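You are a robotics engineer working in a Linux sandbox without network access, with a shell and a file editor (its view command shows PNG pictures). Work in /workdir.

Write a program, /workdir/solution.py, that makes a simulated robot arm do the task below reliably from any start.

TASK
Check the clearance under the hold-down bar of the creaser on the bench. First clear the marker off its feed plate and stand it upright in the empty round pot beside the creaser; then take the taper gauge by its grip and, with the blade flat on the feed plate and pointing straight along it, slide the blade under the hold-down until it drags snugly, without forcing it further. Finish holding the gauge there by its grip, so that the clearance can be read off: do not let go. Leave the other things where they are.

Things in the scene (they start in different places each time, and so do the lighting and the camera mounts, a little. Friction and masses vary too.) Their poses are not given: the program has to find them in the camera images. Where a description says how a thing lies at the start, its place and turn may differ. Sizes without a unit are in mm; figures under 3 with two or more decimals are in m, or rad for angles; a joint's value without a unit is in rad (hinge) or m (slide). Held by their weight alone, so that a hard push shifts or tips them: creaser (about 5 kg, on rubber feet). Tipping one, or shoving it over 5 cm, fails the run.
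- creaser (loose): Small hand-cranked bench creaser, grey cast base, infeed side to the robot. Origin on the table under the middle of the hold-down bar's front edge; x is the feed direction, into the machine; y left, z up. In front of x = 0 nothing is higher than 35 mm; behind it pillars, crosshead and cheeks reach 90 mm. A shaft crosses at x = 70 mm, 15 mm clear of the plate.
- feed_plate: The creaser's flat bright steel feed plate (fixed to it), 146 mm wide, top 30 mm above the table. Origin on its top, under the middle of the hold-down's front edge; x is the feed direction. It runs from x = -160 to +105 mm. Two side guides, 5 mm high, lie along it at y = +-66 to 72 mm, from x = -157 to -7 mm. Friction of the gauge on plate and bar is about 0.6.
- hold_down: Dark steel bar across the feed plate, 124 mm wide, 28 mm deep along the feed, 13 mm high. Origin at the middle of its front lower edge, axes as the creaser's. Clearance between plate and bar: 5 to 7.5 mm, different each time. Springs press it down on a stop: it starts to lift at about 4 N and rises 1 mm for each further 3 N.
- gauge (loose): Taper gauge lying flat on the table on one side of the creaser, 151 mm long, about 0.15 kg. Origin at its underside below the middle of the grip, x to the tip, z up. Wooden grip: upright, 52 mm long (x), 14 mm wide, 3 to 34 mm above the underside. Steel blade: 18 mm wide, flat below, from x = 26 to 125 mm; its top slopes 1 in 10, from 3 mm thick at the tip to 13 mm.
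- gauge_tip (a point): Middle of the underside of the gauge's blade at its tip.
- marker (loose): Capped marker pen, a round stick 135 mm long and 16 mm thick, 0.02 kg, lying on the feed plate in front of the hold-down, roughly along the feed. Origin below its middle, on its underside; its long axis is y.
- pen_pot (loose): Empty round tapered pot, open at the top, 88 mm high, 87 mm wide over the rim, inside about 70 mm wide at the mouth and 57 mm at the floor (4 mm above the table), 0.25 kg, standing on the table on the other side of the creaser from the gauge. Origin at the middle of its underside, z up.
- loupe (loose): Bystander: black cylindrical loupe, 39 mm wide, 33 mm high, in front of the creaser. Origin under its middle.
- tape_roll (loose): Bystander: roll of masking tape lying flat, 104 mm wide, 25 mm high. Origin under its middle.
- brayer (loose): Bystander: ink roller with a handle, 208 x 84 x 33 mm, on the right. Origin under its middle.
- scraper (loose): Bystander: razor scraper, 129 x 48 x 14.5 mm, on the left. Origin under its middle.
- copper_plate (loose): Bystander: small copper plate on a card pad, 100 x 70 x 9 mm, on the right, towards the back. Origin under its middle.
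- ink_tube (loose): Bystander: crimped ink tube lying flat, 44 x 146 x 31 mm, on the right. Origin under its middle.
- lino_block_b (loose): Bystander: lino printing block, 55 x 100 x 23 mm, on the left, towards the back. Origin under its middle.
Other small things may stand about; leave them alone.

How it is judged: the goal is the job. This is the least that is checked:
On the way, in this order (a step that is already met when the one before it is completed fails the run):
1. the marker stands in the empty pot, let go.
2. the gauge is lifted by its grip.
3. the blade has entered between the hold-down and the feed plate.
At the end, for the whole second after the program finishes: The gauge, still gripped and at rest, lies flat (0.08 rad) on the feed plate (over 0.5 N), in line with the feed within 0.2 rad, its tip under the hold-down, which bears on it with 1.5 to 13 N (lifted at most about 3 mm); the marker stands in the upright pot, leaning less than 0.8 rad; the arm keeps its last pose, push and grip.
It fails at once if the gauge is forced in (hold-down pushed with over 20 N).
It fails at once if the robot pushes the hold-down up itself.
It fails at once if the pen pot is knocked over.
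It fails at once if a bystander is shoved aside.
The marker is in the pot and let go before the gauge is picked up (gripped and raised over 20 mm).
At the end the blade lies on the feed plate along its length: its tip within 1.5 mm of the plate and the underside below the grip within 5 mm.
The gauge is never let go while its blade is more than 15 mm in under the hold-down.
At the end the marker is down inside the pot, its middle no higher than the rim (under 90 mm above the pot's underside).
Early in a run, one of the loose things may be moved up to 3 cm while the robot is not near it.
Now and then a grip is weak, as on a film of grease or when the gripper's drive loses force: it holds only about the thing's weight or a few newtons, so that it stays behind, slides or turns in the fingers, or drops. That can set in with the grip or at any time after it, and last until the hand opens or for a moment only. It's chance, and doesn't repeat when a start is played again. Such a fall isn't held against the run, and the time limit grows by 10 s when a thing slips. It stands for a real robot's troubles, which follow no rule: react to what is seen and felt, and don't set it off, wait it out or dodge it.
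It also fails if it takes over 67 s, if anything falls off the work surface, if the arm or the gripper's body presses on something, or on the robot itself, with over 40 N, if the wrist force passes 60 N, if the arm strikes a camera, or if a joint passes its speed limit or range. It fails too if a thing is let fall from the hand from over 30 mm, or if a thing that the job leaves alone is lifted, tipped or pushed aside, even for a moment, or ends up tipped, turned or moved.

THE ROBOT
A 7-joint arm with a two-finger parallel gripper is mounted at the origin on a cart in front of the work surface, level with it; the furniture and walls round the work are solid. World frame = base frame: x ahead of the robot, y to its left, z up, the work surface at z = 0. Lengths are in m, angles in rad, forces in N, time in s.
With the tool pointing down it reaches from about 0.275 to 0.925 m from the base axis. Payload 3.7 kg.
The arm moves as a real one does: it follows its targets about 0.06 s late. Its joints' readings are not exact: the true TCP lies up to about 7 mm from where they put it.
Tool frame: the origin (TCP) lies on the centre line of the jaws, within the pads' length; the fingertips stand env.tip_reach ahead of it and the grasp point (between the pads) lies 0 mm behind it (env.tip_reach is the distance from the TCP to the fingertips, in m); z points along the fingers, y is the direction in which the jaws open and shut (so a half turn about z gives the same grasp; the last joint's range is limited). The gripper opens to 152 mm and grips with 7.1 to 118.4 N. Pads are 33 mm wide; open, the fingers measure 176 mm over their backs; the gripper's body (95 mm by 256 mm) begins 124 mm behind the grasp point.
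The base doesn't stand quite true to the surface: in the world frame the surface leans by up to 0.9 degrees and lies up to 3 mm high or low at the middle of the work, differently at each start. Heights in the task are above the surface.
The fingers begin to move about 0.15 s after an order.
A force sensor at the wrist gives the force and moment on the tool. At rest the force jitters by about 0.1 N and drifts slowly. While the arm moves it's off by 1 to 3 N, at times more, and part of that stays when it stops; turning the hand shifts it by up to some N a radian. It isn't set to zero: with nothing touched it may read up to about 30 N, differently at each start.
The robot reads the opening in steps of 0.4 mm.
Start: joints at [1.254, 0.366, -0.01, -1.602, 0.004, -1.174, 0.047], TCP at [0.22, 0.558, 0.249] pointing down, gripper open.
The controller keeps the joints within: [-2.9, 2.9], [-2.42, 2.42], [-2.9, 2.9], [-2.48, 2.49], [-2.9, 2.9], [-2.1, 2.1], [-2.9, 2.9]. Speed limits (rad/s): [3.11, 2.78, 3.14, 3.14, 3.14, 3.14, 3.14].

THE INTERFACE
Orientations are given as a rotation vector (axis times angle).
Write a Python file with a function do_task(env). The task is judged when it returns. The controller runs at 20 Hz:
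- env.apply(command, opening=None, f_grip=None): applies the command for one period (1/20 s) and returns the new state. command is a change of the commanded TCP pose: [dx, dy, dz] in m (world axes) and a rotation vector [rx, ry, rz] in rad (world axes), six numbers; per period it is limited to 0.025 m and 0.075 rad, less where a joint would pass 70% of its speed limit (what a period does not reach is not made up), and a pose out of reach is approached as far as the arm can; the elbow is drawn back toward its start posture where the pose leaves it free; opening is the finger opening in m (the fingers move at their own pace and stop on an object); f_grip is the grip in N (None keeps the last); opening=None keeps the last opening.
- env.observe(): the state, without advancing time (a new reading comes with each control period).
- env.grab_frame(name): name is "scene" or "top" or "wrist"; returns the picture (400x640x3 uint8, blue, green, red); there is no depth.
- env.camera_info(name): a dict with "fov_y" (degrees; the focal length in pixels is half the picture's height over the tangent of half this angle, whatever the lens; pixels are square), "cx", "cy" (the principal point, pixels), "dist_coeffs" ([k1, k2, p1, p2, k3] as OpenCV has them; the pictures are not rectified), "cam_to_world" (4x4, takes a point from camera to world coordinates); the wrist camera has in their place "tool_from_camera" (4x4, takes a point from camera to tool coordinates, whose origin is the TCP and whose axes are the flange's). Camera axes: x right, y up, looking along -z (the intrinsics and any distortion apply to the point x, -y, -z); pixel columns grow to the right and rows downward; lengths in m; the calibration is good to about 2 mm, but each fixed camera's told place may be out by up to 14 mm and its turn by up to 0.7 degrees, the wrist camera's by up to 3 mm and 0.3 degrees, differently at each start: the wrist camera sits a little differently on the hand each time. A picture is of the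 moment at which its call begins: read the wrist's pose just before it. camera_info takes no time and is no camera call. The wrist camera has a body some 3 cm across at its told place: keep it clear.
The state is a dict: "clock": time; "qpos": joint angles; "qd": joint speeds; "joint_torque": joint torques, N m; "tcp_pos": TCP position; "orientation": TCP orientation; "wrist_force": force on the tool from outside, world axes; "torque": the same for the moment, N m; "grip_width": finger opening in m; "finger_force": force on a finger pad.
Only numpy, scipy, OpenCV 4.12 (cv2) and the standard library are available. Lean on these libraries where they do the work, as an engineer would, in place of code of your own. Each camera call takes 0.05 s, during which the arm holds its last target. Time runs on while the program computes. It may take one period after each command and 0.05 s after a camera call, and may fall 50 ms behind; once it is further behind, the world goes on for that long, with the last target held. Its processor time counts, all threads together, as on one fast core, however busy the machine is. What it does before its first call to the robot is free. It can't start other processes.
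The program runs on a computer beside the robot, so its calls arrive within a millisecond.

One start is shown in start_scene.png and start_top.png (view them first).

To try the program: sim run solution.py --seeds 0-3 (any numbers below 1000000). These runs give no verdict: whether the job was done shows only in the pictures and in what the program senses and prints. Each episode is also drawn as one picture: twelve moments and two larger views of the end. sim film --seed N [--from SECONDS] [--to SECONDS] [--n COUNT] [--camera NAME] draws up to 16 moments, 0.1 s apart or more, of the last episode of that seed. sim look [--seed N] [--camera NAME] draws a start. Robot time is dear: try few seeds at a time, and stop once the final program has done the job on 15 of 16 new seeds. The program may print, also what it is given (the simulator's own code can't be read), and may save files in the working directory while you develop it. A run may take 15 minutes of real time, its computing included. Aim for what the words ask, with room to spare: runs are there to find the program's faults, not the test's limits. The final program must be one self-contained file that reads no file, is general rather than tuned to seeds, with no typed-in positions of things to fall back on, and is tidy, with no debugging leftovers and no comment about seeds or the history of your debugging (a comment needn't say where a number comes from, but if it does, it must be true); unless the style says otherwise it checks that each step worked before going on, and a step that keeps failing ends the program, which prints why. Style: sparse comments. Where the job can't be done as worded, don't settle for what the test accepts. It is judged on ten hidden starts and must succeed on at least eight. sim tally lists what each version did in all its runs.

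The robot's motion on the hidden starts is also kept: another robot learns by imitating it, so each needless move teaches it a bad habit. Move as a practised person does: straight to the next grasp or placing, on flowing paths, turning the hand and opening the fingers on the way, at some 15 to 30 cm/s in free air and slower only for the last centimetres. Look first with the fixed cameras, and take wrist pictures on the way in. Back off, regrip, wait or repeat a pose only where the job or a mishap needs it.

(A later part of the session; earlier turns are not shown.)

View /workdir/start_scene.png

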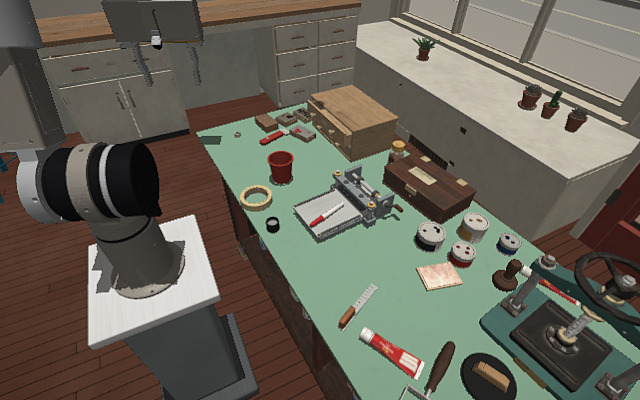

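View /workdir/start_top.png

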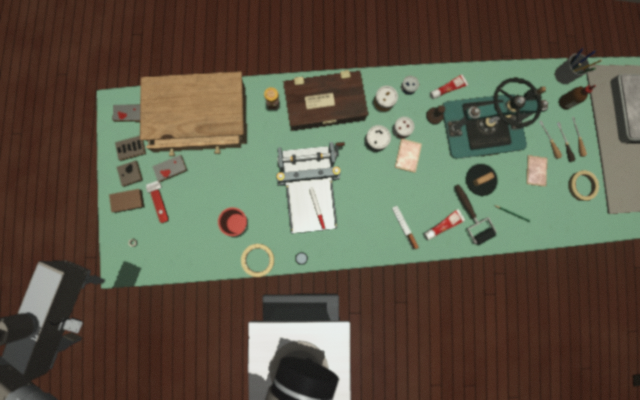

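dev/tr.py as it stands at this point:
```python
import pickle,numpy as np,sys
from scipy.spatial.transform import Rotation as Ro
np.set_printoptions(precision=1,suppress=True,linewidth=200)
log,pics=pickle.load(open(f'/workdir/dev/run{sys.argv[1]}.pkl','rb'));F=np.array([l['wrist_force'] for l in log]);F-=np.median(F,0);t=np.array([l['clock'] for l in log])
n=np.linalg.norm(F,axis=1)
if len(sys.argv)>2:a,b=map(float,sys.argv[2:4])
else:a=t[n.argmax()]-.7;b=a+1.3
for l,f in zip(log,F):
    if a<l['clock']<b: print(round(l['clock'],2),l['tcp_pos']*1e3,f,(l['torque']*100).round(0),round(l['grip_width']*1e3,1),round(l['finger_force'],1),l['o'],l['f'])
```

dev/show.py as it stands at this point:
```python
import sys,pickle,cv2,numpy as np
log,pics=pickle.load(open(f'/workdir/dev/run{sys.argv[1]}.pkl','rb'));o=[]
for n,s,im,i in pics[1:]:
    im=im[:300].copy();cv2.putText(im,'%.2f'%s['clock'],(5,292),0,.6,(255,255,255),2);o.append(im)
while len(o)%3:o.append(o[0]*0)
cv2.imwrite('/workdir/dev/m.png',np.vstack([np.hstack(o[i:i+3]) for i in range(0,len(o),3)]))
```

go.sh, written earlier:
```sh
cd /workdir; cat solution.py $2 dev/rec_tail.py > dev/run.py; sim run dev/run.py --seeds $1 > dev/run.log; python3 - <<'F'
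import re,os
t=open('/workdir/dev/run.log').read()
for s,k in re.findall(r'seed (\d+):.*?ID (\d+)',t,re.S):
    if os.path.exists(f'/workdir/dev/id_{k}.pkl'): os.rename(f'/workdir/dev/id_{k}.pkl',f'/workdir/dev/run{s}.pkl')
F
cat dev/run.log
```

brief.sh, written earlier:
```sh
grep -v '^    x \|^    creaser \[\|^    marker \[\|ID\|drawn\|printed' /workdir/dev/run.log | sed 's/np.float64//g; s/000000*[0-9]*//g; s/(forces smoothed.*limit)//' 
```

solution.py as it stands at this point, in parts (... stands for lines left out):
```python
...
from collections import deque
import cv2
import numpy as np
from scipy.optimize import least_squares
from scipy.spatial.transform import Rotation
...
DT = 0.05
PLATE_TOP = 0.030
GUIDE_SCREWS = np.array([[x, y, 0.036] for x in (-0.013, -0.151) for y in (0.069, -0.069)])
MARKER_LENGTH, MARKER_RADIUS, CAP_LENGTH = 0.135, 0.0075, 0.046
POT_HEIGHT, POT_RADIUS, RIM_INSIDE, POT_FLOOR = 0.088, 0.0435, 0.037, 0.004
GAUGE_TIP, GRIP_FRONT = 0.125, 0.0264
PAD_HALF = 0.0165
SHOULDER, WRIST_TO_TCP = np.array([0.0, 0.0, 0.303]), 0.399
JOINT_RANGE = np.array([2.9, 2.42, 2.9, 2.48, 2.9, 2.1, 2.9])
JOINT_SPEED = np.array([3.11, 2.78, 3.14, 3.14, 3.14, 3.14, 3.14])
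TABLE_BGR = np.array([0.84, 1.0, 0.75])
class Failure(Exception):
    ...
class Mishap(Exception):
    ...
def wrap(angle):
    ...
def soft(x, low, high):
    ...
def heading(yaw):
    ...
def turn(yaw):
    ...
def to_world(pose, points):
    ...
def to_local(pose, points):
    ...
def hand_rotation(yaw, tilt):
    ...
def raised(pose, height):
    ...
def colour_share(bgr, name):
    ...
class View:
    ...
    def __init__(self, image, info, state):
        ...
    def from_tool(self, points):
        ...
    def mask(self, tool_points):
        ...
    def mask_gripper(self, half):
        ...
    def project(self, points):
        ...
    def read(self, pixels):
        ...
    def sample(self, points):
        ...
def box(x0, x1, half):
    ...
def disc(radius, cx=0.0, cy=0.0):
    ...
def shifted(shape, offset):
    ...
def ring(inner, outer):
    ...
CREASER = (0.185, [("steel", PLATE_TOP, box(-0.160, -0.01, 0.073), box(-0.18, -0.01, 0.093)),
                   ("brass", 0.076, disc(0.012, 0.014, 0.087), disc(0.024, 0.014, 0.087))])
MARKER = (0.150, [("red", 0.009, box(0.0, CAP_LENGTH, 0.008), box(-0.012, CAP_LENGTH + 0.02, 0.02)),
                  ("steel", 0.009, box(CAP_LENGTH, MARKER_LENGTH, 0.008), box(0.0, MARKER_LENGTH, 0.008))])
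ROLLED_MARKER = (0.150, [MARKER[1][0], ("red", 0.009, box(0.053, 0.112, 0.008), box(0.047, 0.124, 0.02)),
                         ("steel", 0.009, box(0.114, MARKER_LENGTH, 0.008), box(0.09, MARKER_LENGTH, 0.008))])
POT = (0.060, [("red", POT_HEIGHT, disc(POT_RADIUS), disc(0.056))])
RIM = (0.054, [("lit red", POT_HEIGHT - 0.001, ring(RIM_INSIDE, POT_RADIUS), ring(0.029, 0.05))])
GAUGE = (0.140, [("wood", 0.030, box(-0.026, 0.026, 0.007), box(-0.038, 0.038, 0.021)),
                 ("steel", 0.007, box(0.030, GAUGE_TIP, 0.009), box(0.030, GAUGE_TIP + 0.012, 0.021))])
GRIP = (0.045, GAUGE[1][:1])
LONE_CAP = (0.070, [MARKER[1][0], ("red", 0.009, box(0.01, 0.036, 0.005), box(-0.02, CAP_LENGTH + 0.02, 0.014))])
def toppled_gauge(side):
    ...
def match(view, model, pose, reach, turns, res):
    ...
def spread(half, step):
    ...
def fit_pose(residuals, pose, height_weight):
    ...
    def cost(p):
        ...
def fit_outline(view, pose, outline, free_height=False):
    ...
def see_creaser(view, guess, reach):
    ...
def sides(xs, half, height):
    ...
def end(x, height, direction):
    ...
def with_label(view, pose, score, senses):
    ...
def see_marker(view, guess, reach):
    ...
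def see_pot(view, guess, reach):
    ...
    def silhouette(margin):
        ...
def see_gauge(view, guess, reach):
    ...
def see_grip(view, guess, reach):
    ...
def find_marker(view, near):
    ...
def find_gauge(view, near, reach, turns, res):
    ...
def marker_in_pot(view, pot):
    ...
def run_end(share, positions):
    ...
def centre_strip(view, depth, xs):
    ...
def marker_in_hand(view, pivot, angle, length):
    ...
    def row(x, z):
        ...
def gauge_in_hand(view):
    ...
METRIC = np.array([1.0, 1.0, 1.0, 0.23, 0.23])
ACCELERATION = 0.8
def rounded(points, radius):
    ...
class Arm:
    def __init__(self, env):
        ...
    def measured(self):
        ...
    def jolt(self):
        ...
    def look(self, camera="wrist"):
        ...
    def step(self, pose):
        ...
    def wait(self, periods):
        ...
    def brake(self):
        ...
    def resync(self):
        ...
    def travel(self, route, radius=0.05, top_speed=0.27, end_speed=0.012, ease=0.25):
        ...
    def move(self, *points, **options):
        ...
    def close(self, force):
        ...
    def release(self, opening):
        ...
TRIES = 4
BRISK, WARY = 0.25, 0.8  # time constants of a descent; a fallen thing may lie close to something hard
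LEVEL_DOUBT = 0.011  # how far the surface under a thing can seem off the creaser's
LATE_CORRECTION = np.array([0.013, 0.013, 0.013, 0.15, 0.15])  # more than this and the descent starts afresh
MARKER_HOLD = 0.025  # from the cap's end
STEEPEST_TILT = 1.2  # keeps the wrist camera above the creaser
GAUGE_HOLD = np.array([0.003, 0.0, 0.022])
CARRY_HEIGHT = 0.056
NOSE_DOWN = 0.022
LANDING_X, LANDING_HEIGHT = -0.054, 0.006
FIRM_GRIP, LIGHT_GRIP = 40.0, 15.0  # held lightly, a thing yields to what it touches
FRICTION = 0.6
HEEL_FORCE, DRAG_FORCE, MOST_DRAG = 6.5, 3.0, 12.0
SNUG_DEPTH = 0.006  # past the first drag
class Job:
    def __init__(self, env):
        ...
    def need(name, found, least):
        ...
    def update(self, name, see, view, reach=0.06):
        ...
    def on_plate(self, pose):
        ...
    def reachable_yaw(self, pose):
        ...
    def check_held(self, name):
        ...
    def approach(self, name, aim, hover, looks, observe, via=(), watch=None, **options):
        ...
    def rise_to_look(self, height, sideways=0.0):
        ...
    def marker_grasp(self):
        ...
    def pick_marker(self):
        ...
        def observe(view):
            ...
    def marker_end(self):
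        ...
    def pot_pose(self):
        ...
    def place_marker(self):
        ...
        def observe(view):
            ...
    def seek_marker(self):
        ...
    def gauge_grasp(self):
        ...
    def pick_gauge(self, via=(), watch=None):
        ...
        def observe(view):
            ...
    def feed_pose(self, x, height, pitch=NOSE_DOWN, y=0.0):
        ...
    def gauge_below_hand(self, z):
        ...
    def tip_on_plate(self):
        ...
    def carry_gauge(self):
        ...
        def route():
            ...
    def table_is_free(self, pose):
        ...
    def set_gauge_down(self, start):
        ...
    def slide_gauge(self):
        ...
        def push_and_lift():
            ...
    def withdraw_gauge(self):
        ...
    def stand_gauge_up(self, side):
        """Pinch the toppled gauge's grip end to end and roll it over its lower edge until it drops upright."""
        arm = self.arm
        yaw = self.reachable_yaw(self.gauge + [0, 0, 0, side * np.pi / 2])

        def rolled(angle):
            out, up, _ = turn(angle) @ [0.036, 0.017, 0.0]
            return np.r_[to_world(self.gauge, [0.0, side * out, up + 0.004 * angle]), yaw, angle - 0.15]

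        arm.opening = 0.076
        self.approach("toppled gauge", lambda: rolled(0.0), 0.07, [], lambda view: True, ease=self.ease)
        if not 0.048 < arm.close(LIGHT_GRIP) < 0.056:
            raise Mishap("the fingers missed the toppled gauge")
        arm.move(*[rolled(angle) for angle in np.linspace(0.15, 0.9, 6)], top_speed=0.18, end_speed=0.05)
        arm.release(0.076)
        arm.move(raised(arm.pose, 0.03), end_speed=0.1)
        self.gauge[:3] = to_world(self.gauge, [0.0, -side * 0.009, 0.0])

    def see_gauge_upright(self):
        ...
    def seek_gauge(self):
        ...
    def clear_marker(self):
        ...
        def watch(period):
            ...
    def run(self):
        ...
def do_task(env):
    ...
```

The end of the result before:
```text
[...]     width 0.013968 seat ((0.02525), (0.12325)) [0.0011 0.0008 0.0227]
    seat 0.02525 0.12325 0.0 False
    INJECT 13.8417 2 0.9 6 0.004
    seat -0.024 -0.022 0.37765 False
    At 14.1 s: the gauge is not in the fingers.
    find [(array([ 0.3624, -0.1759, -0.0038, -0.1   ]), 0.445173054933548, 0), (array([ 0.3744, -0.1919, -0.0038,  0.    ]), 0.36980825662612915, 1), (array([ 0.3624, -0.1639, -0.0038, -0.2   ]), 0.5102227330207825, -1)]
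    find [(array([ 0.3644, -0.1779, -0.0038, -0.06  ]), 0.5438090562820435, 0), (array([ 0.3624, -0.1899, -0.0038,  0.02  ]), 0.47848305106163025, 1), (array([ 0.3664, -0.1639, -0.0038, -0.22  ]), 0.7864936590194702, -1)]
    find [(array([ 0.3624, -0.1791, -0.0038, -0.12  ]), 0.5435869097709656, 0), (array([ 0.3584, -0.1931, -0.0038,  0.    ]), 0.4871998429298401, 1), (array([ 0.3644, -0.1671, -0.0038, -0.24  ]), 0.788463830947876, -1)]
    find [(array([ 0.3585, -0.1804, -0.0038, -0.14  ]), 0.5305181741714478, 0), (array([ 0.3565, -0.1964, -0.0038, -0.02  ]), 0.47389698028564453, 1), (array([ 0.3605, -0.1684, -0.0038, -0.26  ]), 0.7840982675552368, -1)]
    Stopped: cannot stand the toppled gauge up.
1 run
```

```bash
cd /workdir && python3 dev/tr.py 3 17 25 | awk 'NR%3==0' | cut -c1-170; sim film --seed 3 --from 19 --to 24 --n 12 --camera wrist
```

```text
17.14 [ 358.2 -177.8  106.7] [ 0.2  0.5 -1.3] [-10. -12.   3.] 76.0 0.0 0.076 40.0
17.29 [ 358.6 -179.3  102.3] [ 0.8 -0.  -0.8] [ -7. -16.   2.] 76.0 0.0 0.076 40.0
17.44 [ 358.2 -182.5   98. ] [-0.4  0.  -0.7] [-16. -15.   3.] 76.0 0.0 0.076 40.0
17.59 [ 357.4 -186.2   93.8] [-0.2  0.4 -0.6] [-21. -11.   1.] 76.0 0.0 0.076 40.0
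17.74 [ 356.1 -188.8   90.4] [ 0.5 -0.4  0.2] [-26.  -9.   2.] 76.0 0.0 0.076 40.0
17.89 [ 354.8 -190.2   88. ] [-0.8  0.2 -0.1] [-28.  -5.   3.] 76.0 0.0 0.076 40.0
18.04 [ 355.9 -192.7   85.8] [-0.4 -0.2  0.4] [-26.  -2.   2.] 76.0 0.0 0.076 40.0
18.19 [ 358.9 -198.8   81.7] [ 2.  -1.5  0.6] [-32. -13.  -1.] 76.0 0.0 0.076 40.0
18.34 [ 358.2 -200.7   72.4] [-0.1  0.7  0.9] [-30.   4.   2.] 76.0 0.0 0.076 40.0
18.49 [ 358.2 -199.5   61. ] [0.2 0.2 0.5] [-31.   3.   1.] 76.0 0.0 0.076 40.0
18.64 [ 358.4 -199.    50.8] [-0.3  0.2 -0. ] [-30.   4.   1.] 76.0 0.0 0.076 40.0
18.79 [ 358.6 -198.7   42.7] [-0.2  0.3 -0.1] [-29.   3.   2.] 76.0 0.0 0.076 40.0
18.94 [ 358.7 -198.7   36. ] [-0.   0.2  0.4] [-30.   2.   4.] 76.0 0.0 0.076 40.0
19.09 [ 358.8 -198.6   30.4] [-0.4 -0.2 -0.4] [-30.   4.   2.] 76.0 0.0 0.076 40.0
19.24 [ 358.9 -198.5   25.9] [-0.1 -0.2  0.3] [-30.   3.   1.] 76.0 0.0 0.076 40.0
19.39 [ 359.1 -198.3   22.1] [-0.1 -0.3 -0.2] [-31.   5.   2.] 76.0 0.0 0.076 40.0
19.54 [ 359.4 -197.9   19. ] [ 0.3 -0.1 -0.1] [-32.   3.   2.] 76.0 0.0 0.076 40.0
19.69 [ 359.5 -197.8   16.4] [-0.  -0.   0.1] [-30.   5.   3.] 76.0 0.0 0.076 40.0
19.84 [ 359.1 -198.2   14.3] [ 0.2 -0.  -0.1] [-30.   4.   3.] 76.0 0.0 0.076 40.0
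19.99 [ 358.6 -198.3   13.4] [-0.1  0.3  0.1] [-30.   3.   3.] 76.0 0.0 0.0 15.0
20.14 [ 358.1 -198.2   12.8] [-1.9  1.   0. ] [-12. -36.  -6.] 51.6 10.6 0.0 15.0
20.29 [ 357.9 -198.8   12.1] [-0.7 -0.5 21.7] [ 79. -23.   4.] 51.2 15.1 0.0 15.0
20.44 [ 357.6 -198.5   12.9] [ 0.1 -0.5  1.4] [ 12. -36.   3.] 51.6 15.0 0.0 15.0
20.59 [ 359.4 -194.7   19.7] [ 0.7  2.3 -0.4] [ 27. -12.   6.] 51.6 15.0 0.0 15.0
20.74 [ 361.5 -192.1   23.3] [-1.6 -2.2 -1.5] [7. 1. 4.] 51.6 15.0 0.0 15.0
20.89 [ 361.8 -190.3   26.2] [0.7 1.6 0. ] [ 63. -16.   6.] 51.6 15.0 0.0 15.0
21.04 [ 361.1 -187.7   26.6] [-0.7 -1.2 -1.9] [ 44. -12.   6.] 51.6 15.0 0.0 15.0
21.19 [ 358.9 -185.5   29.2] [ 0.7  2.1 -1.2] [ 96. -19.   5.] 51.6 15.0 0.0 15.0
21.34 [ 356.4 -183.7   29. ] [-1.2 -1.  -0.2] [ 71. -17.   5.] 51.6 15.0 0.0 15.0
21.49 [ 357.5 -181.4   31.6] [1.  2.2 1.4] [ 98. -31.  13.] 51.6 15.0 0.0 15.0
21.64 [ 357.8 -180.2   32.1] [ 0.7 -1.5  2.9] [ 65. -41.  21.] 51.6 15.0 0.0 15.0
21.79 [ 358.3 -177.    34.6] [0.6 1.1 1.7] [119. -29.  11.] 51.6 15.0 0.0 15.0
21.94 [ 359.  -175.2   35. ] [ 1.9 -0.7  6.9] [ -3. -58.  48.] 51.6 15.0 0.0 15.0
22.09 [ 359.2 -175.1   36.3] [ 0.2 -0.8 -0.2] [151. -36.   9.] 51.6 15.0 0.076 15.0
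22.24 [ 360.3 -176.    39. ] [-0.4  0.1  0.4] [142. -32.   6.] 65.6 0.0 0.076 15.0
22.39 [ 362.5 -173.5   40.9] [-0.5  0.9 -2. ] [162. -38.   6.] 75.7 0.0 0.076 15.0
22.54 [ 362.7 -171.8   55. ] [0.1 0.3 0.5] [150. -32.   6.] 76.0 0.0 0.076 15.0
22.69 [ 367.1 -171.1   69.6] [0.5 0.3 2. ] [140. -34.  11.] 76.0 0.0 0.09 15.0
22.84 [ 369.4 -170.5   71. ] [ 0.6  0.4 -1.1] [150. -25.   8.] 86.9 0.0 0.09 15.0
22.99 [ 369.5 -168.8   75.7] [ 0.4  0.2 -0.6] [138.  -2.   7.] 90.0 0.0 0.09 15.0
23.14 [ 370.7 -164.9   82.4] [-0.1 -0.   0.6] [123.  20.   8.] 90.0 0.0 0.09 15.0
23.29 [ 371.4 -164.8   89.8] [ 0.2 -0.1  0.4] [98. 30.  4.] 90.0 0.0 0.09 15.0
23.44 [ 371.3 -165.8   96.3] [-0.8  0.4 -0.5] [77. 55. -2.] 90.0 0.0 0.09 15.0
23.59 [ 373.4 -164.5  102.7] [ 1.2 -1.   0.4] [49. 27.  9.] 90.0 0.0 0.09 15.0
23.74 [ 368.7 -162.1  106.1] [-0.6  0.3  0.1] [48. 50.  2.] 90.0 0.0 0.09 15.0
23.89 [ 367.5 -162.1  108.6] [0.6 1.2 0.4] [33. 38. -0.] 90.0 0.0 0.09 15.0
24.04 [ 368.1 -161.3  114.5] [ 1.1  0.7 -0.2] [21. 30.  3.] 90.0 0.0 0.09 15.0
24.19 [ 370.8 -161.1  121.9] [ 0.9 -0.5  0.6] [9. 8. 4.] 90.0 0.0 0.09 15.0
24.34 [ 370.7 -159.8  123.8] [ 0.5  0.1 -0.8] [10.  6.  2.] 90.0 0.0 0.09 15.0
24.49 [ 370.9 -158.   124.5] [-0.1  0.1  0.6] [10.  4.  1.] 90.0 0.0 0.09 15.0
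24.64 [ 371.2 -156.7  122.7] [ 0.3 -0.3  0.1] [8. 1. 2.] 90.0 0.0 0.09 15.0
24.79 [ 371.3 -155.8  121.4] [-0.2  0.   0. ] [8. 3. 1.] 90.0 0.0 0.09 15.0
picture: /workdir/pics/part_5_3.png
```

View /workdir/pics/part_5_3.png

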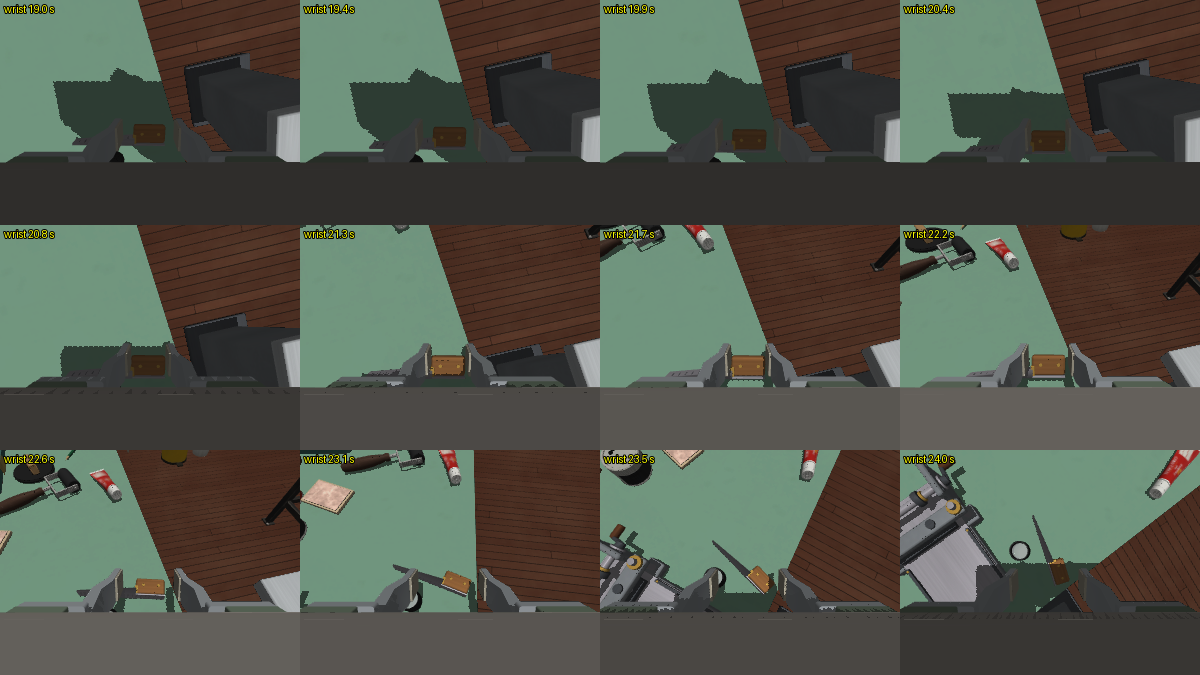

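```bash
cd /workdir && cat > /tmp/e3.py <<'EOF'
exec(open('dev/ed.py').read())
rep("[0.036, 0.017, 0.0]","[0.036, 0.02, 0.0]")
rep("up + 0.004 * angle]), yaw, angle - 0.15]","up + 0.003 * angle]), yaw, angle - 0.32]")
rep('''        arm.move(*[rolled(angle) for angle in np.linspace(0.15, 0.9, 6)], top_speed=0.18, end_speed=0.05)
''','''        for left in arm.travel(lambda: [rolled(angle) for angle in np.linspace(0.16, 1.28, 8)], end_speed=0.03):
            if left < 0.08 and np.linalg.norm(arm.jolt()) > 12.0:
                break
''')
rep("arm.move(raised(arm.pose, 0.03), end_speed=0.1)","arm.move(raised(arm.pose, 0.04), end_speed=0.1)")
save()
EOF
python3 /tmp/e3.py; bash dev/go.sh 3 dev/inj.py >/dev/null; bash dev/brief.sh
```

```text
seed 3: ran (36.74 s, 0.29 s of it while the program computed)
  peaks : {'wrist_N': 12.93, 'joint_speed': 0.32}
    dz creaser -0.0033
    dz marker -0.0
    dz creaser -0.001
    dz marker -0.0
    pot None 3.86
    width 0.012416 [ 0.0004  0.0004  0.0009 -0.0001  0.002 ]
    At 4.5 s: the marker is not in the fingers.
    dz creaser -0.0001
    dz marker 0.0001
    dz creaser -0.0
    dz marker 0.0
    pot None 6.41
    width 0.012416 [0.0005 0.0005 0.0009 0.0001 0.002 ]
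    INJECT 7.7083 2 0.9 6 0.004
    At 8.3 s: the marker is not in the fingers.
    dz pot 0.0032
    pot [ 0.5145  0.3158 -0.0012 -1.7826] 9.66
    rolled (array([ 0.431 ,  0.1546, -0.0044, -0.75  ]), 0.7553987503051758) [ 0.482   0.1096 -0.0044 -0.75  ] 0.849572479724884
    find [ 0.431   0.1546 -0.0044 -0.75  ] 0.7553987503051758
    dz creaser 0.0003
    rolled (array([ 0.431 ,  0.1516, -0.0041, -0.7   ]), 0.7500252723693848) [ 0.482   0.1096 -0.0041 -0.75  ] 0.846148669719696
    dz marker -0.0
    dz creaser 0.0004
    rolled (array([ 0.4352,  0.148 , -0.0037, -0.7163]), 0.7895216941833496) [ 0.4862  0.106  -0.0037 -0.8163] 0.8517423272132874
    dz marker 0.0
    pot None 12.53
    width 0.014744 [-0.0007 -0.0001  0.0007 -0.0001  0.001 ]
    in hand 0.22 0.11
    dz pot 0.0037
    pot [ 0.5145  0.3157  0.     -1.5178] 14.28
    in hand 0.22 0.11
    dz pot 0.0078
    pot [ 0.5149  0.3134  0.0041 -1.416 ] 14.83
    in hand 0.22 0.11
    dz pot 0.0054
    pot [ 0.5155  0.3156  0.0018 -1.6114] 15.38
    dz gauge -0.0028
    gauge [ 0.4387 -0.2871 -0.0065 -0.2158] 19.48
    dz gauge -0.0022
    gauge [ 0.4388 -0.2864 -0.0058 -0.2214] 20.13
    holdx 0.0024105176300333645 0.0018999999999999573
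    width 0.013968 seat ((0.0245), (0.12325)) [0.0019 0.0008 0.0227]
    seat 0.0245 0.12325 0.0 False
    seat 0.0245 0.12325 0.0 False
    dz creaser 0.0013
    At 27.4 s: the gauge does not settle on the feed plate.
    dz gauge 0.0
    gauge [ 0.4079 -0.0143  0.0276 -0.0131] 27.93
    dz gauge -0.0001
    gauge [ 0.411  -0.0153  0.0275  0.0337] 28.03
    holdx 0.0035336713319461064 0.012149999999999966
    width 0.013968 seat ((0.01425), (0.15975)) [ 0.0095 -0.0001  0.0233]
    slip 0.00025 ((-0.30046054560143265), (2.310449148312462)) 0.08700726503264855
    slip 0.0 ((-0.12902936148851882), (0.1934628061003355)) 0.08700726503264855
    slip 0.0 ((0.4849884065785557), (0.1996914743346403)) 0.08700726503264855
    slip 0.0 ((7.48430251830137), (1.3882120316440667)) 0.08700726503264855
    The gauge drags snugly with its tip 55 mm in.
1 run
```

```bash
cd /workdir && python3 - <<'EOF'
import pickle,glob,numpy as np
for k in range(12):
    log,pics=pickle.load(open(f'dev/run{k}.pkl','rb'))
    w=[(round(l['clock'],2),round(l['grip_width']*1e3,1),round(l['finger_force'],1)) for l in log if l['o']==0 and l['finger_force']>5]
    print(k,w[2],w[8],w[20] if len(w)>20 else '')
EOF
python3 dev/tr.py 3 3.3 4.7 | cut -c1-150;python3 dev/tr.py 3 6.0 7.2 | cut -c1-150; grep '^    x ' dev/run.log | awk 'NR%2==0'| head -60; python3 dev/show.py 3
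```

View /workdir/dev/m.png

```text
0 (6.53, 13.6, 8.6) (6.83, 13.2, 14.6) (7.43, 13.2, 14.6)
1 (4.18, 14.0, 14.4) (4.48, 14.0, 14.4) (5.08, 14.0, 14.4)
2 (4.31, 14.0, 14.5) (4.61, 14.0, 14.5) (5.31, 14.0, 14.5)
3 (4.31, 12.4, 14.2) (6.91, 12.4, 14.1) (7.51, 12.4, 14.1)
4 (4.25, 14.0, 19.3) (4.55, 14.0, 19.3) (5.15, 14.0, 19.3)
5 (4.22, 14.0, 14.6) (4.53, 14.0, 14.6) (5.12, 14.0, 14.6)
6 (5.17, 12.8, 22.2) (5.47, 12.8, 19.0) (6.08, 12.8, 19.0)
7 (5.33, 12.4, 19.5) (5.63, 12.4, 19.3) (6.23, 12.4, 19.3)
8 (5.69, 13.2, 20.0) (5.99, 13.2, 19.4) (6.59, 13.2, 19.4)
9 (4.23, 13.6, 20.9) (4.53, 13.6, 19.4) (5.13, 13.6, 19.4)
10 (4.01, 14.0, 19.9) (4.31, 14.0, 19.5) (4.91, 14.0, 19.5)
11 (5.23, 13.2, 19.3) (5.53, 13.2, 19.2) (6.13, 13.2, 19.2)
3.31 [384.  -17.   79.6] [ 0.3 -0.8 -1.7] [ 5. 34. -0.] 38.0 0.0 0.038 None
3.36 [383.2 -16.7  71.3] [-0.2 -0.9 -2.3] [ 7. 32.  0.] 38.0 0.0 0.038 None
3.41 [383.1 -16.5  65.2] [-0.1  0.  -1.1] [ 6. 29.  1.] 38.0 0.0 0.038 None
3.46 [383.3 -16.2  60.6] [-0.4 -0.2 -0.8] [ 2. 26.  0.] 38.0 0.0 0.038 None
3.51 [383.6 -15.5  56.9] [-0.   0.1  0.2] [ 5. 27.  0.] 38.0 0.0 0.038 None
3.56 [383.8 -14.7  53.8] [-0.3  0.3  0.1] [ 5. 26.  0.] 38.0 0.0 0.038 None
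3.61 [383.8 -13.9  51.2] [-0.1  0.1 -0.1] [ 7. 26.  1.] 38.0 0.0 0.038 None
3.66 [383.8 -13.3  49.1] [ 0.2 -0.1 -0. ] [ 5. 26.  0.] 38.0 0.0 0.038 None
3.71 [383.7 -12.8  47.3] [ 0.2  0.2 -0.1] [ 6. 24.  1.] 38.0 0.0 0.038 None
3.76 [383.6 -12.5  45.8] [0.1 0.2 0.1] [ 5. 26.  2.] 38.0 0.0 0.038 None
3.81 [383.5 -12.2  44.6] [ 0.5  0.4 -0.1] [ 6. 26.  2.] 38.0 0.0 0.038 None
3.86 [383.4 -12.1  43.7] [-0.2  0.4 -0.4] [ 5. 25.  1.] 38.0 0.0 0.038 None
3.91 [383.2 -12.   43.3] [ 0.   0.3 -0.1] [ 6. 26.  1.] 38.0 0.0 0.0 15.0
3.96 [383.2 -11.9  43.2] [0.2 0.  0.2] [ 5. 25.  2.] 38.0 0.0 0.0 15.0
4.01 [383.1 -11.9  43.2] [ 0.2 -0.1  0.3] [ 5. 25.  0.] 38.0 0.0 0.0 15.0
4.06 [383.1 -11.9  43.2] [ 0.2 -0.1 -0. ] [ 4. 25.  1.] 33.0 0.0 0.0 15.0
4.11 [383.1 -11.9  43.2] [ 0.1 -0.   0. ] [ 3. 25. -0.] 24.1 0.0 0.0 15.0
4.16 [383.1 -11.9  43.2] [ 0.1  0.  -0. ] [ 3. 26.  1.] 13.6 0.1 0.0 15.0
4.21 [383.1 -11.9  43.2] [-0.2  0.3  0.5] [11. 29.  1.] 12.4 14.2 0.0 15.0
4.26 [383.1 -11.9  43.2] [-0.   0.2  0.5] [ 8. 28.  2.] 12.4 14.2 0.0 15.0
4.31 [383.1 -11.9  43.2] [0.  0.  0.5] [ 7. 29.  2.] 12.4 14.2 0.0 15.0
4.36 [383.  -11.8  43.2] [ 0.7 -1.9  9.7] [-45.  -6.   3.] 12.0 15.8 0.0 15.0
4.41 [379.6 -11.7  44.1] [0.4 3.1 2.4] [80.  8. 10.] 11.6 7.2 0.0 15.0
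4.46 [375.8 -12.   47.9] [-1.6  0.1 -2. ] [ 3. 43.  1.] 5.8 0.0 0.0 15.0
4.51 [374.9 -12.5  54.5] [-0.9  0.6  0.3] [ 7. 34.  2.] 1.9 0.0 0.0 15.0
4.56 [376.3 -12.9  60.6] [-0.3  0.2  1.5] [ 3. 24.  0.] 0.8 0.0 0.0 15.0
4.61 [378.1 -12.9  64.8] [ 0.5 -0.1  1.7] [ 1. 19. -0.] 0.4 0.0 0.0 15.0
4.66 [379.5 -12.6  67.1] [0.4 0.2 1.5] [ 5. 20.  2.] 0.4 0.0 0.038 15.0
6.01 [387.8 -12.9  65.4] [-0.8 -0.2 -1.7] [ 5. 29.  0.] 38.0 0.0 0.038 15.0
6.06 [387.8 -12.8  60.7] [-0.1 -0.6 -0. ] [ 4. 24.  2.] 38.0 0.0 0.038 15.0
6.11 [387.5 -12.7  56.9] [ 0.6 -0.2  0.3] [ 6. 23.  0.] 38.0 0.0 0.038 15.0
6.16 [386.8 -12.6  53.7] [ 0.  -0.6 -0.3] [ 5. 27.  1.] 38.0 0.0 0.038 15.0
6.21 [386.1 -12.5  51. ] [-0.2 -0.5  0.3] [ 7. 27.  1.] 38.0 0.0 0.038 15.0
6.26 [385.5 -12.6  48.9] [-0.   0.8  0. ] [ 5. 27.  0.] 38.0 0.0 0.038 15.0
6.31 [385.  -12.6  47.1] [-0.2  0.3 -0. ] [ 4. 27.  2.] 38.0 0.0 0.038 15.0
6.36 [384.6 -12.7  45.7] [ 0.2  0.5 -0.3] [ 5. 27.  1.] 38.0 0.0 0.038 15.0
6.41 [384.3 -12.8  44.5] [ 0.7  0.5 -0.3] [ 7. 26.  2.] 38.0 0.0 0.038 15.0
6.46 [384.  -12.9  43.7] [ 0.3 -0.1 -0.2] [ 5. 26.  0.] 38.0 0.0 0.0 15.0
6.51 [383.7 -12.9  43.3] [ 0.1 -0.   0.2] [ 5. 25.  0.] 38.0 0.0 0.0 15.0
6.56 [383.6 -13.   43.2] [ 0.1 -0.   0.3] [ 5. 26.  2.] 38.0 0.0 0.0 15.0
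6.61 [383.6 -13.   43.2] [ 0.1 -0.   0.1] [ 4. 24.  1.] 33.0 0.0 0.0 15.0
6.66 [383.6 -13.   43.2] [0.1 0.2 0.2] [ 5. 26.  1.] 24.1 0.0 0.0 15.0
6.71 [383.5 -13.   43.2] [0.1 0.2 0.1] [ 6. 26.  2.] 13.6 0.0 0.0 15.0
6.76 [383.5 -13.   43.2] [0.3 0.3 0.3] [ 5. 24.  2.] 12.4 14.1 0.0 15.0
6.81 [383.5 -13.   43.1] [0.3 0.3 0.4] [ 4. 23.  1.] 12.4 14.1 0.0 15.0
6.86 [383.4 -13.   43.1] [0.1 0.2 0.3] [ 6. 26. -0.] 12.4 14.1 0.0 15.0
6.91 [383.3 -12.9  43.2] [ 3.2 -0.5  0.1] [-1. -9.  3.] 12.4 14.1 0.0 15.0
6.96 [379.6 -12.8  44. ] [ 1.   1.1 -2.5] [ 9. 19.  1.] 12.4 14.1 0.0 15.0
7.01 [375.6 -13.4  47.7] [-0.7 -0.2 -3.1] [ 5. 49.  2.] 12.4 14.1 0.0 15.0
7.06 [374.3 -14.   54.7] [-0.2 -0.3 -2.1] [ 2. 35.  1.] 12.4 14.1 0.0 15.0
7.11 [374.5 -14.3  64.4] [ 1.2  0.5 -2.4] [ 5. 27.  2.] 12.4 14.1 0.0 15.0
7.16 [374.9 -14.4  76.2] [-0.  -0.5 -2.4] [ 6. 25.  0.] 12.4 14.1 0.0 15.0
    x -52.8 tip -55.8 h 5.5 0.1 p 0.022 -0.9 -0.3 False
    x -50.4 tip -52.8 h 4.7 0.8 p 0.022 -0.2 -0.1 False
    x -48.0 tip -49.6 h 3.8 1.2 p 0.022 -0.3 -0.1 False
    x -45.6 tip -46.9 h 2.9 1.2 p 0.022 -0.5 -0.0 False
    x -43.2 tip -44.4 h 2.0 1.2 p 0.022 -0.2 -0.1 False
    x -40.8 tip -41.9 h 1.1 1.1 p 0.022 -0.6 -0.1 False
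    x -38.4 tip -39.4 h 0.2 1.1 p 0.022 -0.6 -0.0 False
    x -36.0 tip -37.0 h -0.7 1.1 p 0.022 -0.3 0.2 False
    x -33.6 tip -34.6 h -1.4 0.9 p 0.022 -1.1 0.0 False
    x -31.2 tip -31.8 h -1.8 0.8 p 0.022 -0.4 0.4 False
    x -28.8 tip -28.8 h -2.2 0.9 p 0.022 -0.5 0.0 False
    x -26.4 tip -25.9 h -2.6 0.9 p 0.022 -0.6 -0.2 False
    x -24.0 tip -23.0 h -3.0 0.9 p 0.022 -0.6 -0.4 False
    x -21.6 tip -21.1 h -3.4 0.9 p 0.022 -0.4 -0.2 False
    x -19.2 tip -19.4 h -3.8 0.9 p 0.022 -0.1 -0.1 False
    x -16.8 tip -17.3 h -4.2 0.9 p 0.022 0.1 -0.5 False
    x -14.4 tip -15.0 h -4.6 0.9 p 0.022 -0.4 -0.0 False
    x -12.0 tip -12.7 h -5.0 0.9 p 0.022 -0.5 -0.7 False
    x -9.6 tip -10.8 h -5.4 0.9 p 0.022 1.9 -0.3 False
    x -7.2 tip -8.4 h -5.8 0.9 p 0.022 1.9 -0.4 False
    x -5.8 tip -5.9 h -6.2 0.9 p 0.022 1.5 -0.7 False
    x -5.5 tip -5.2 h -6.6 0.9 p 0.022 2.0 -1.4 False
    x -5.1 tip -5.2 h -7.0 1.0 p 0.022 2.2 -1.4 False
    x -4.7 tip -5.1 h -7.4 1.1 p 0.022 2.5 -1.5 False
    x -4.4 tip -5.1 h -7.8 1.0 p 0.022 2.3 -1.5 False
    x -4.0 tip -5.0 h -8.2 1.0 p 0.022 2.2 -1.0 False
    x -3.7 tip -4.9 h -8.6 1.0 p 0.022 2.4 -1.0 False
    x -3.3 tip -4.7 h -9.0 0.9 p 0.022 2.1 -0.8 False
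    x -2.9 tip -3.9 h -9.4 0.9 p 0.022 1.9 0.2 False
    x -2.6 tip -3.2 h -9.8 0.9 p 0.022 2.2 0.2 False
    x -2.2 tip -2.9 h -10.2 0.9 p 0.022 2.4 0.7 False
    x -1.9 tip -2.4 h -10.6 0.8 p 0.022 2.3 1.0 False
    x -1.5 tip -1.8 h -11.0 0.9 p 0.022 2.4 0.9 False
    x -1.1 tip -1.3 h -11.4 0.9 p 0.022 2.5 0.6 False
    x -0.8 tip -0.8 h -11.8 0.9 p 0.022 2.2 0.6 False
    x -0.4 tip -0.4 h -12.2 0.9 p 0.022 2.4 0.5 False
    x -0.1 tip -0.0 h -12.6 0.9 p 0.022 2.3 0.3 False
    x 0.3 tip 0.3 h -13.0 0.9 p 0.022 2.4 0.2 False
    x 0.7 tip 0.7 h -13.4 0.9 p 0.022 2.2 0.3 False
    x 1.0 tip 1.1 h -13.8 0.9 p 0.022 2.1 -0.1 False
    x -52.8 tip -57.3 h 5.5 1.8 p 0.022 -0.2 -0.3 False
    x -50.4 tip -53.9 h 4.7 1.7 p 0.022 0.2 0.1 False
    x -48.0 tip -50.2 h 3.8 1.6 p 0.022 -0.1 -0.2 False
    x -45.6 tip -47.3 h 2.9 1.3 p 0.022 -0.6 -0.7 False
    x -43.2 tip -44.6 h 2.0 1.2 p 0.022 -0.0 -0.3 False
    x -40.8 tip -42.0 h 1.1 1.2 p 0.022 -0.1 -0.4 False
    x -38.4 tip -39.5 h 0.2 1.2 p 0.022 0.5 -0.4 False
    x -36.0 tip -37.0 h -0.7 1.2 p 0.022 0.2 -0.5 False
    x -33.6 tip -34.6 h -1.4 0.9 p 0.022 0.1 -0.0 False
    x -31.2 tip -31.8 h -1.8 0.8 p 0.022 0.2 -0.2 False
    x -28.8 tip -28.9 h -2.2 0.9 p 0.022 1.7 -0.3 False
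    x -26.4 tip -26.0 h -2.6 0.9 p 0.022 2.1 0.1 False
    x -24.0 tip -23.1 h -3.0 0.9 p 0.022 1.7 -0.4 False
    x -21.6 tip -21.2 h -3.4 0.9 p 0.022 2.0 -0.7 False
    x -19.2 tip -19.4 h -3.8 0.9 p 0.022 2.6 -0.1 False
    x -16.8 tip -18.5 h -4.0 0.4 p 0.026 10.1 -1.8 True
    x -14.4 tip -15.1 h -4.0 0.6 p 0.029 -0.1 0.1 True
    x -12.0 tip -11.9 h -4.0 0.6 p 0.029 -0.4 -0.3 True
    x -9.6 tip -10.4 h -4.0 0.6 p 0.029 1.9 0.1 True
    x -7.2 tip -8.2 h -4.1 0.7 p 0.029 1.3 0.0 True
```

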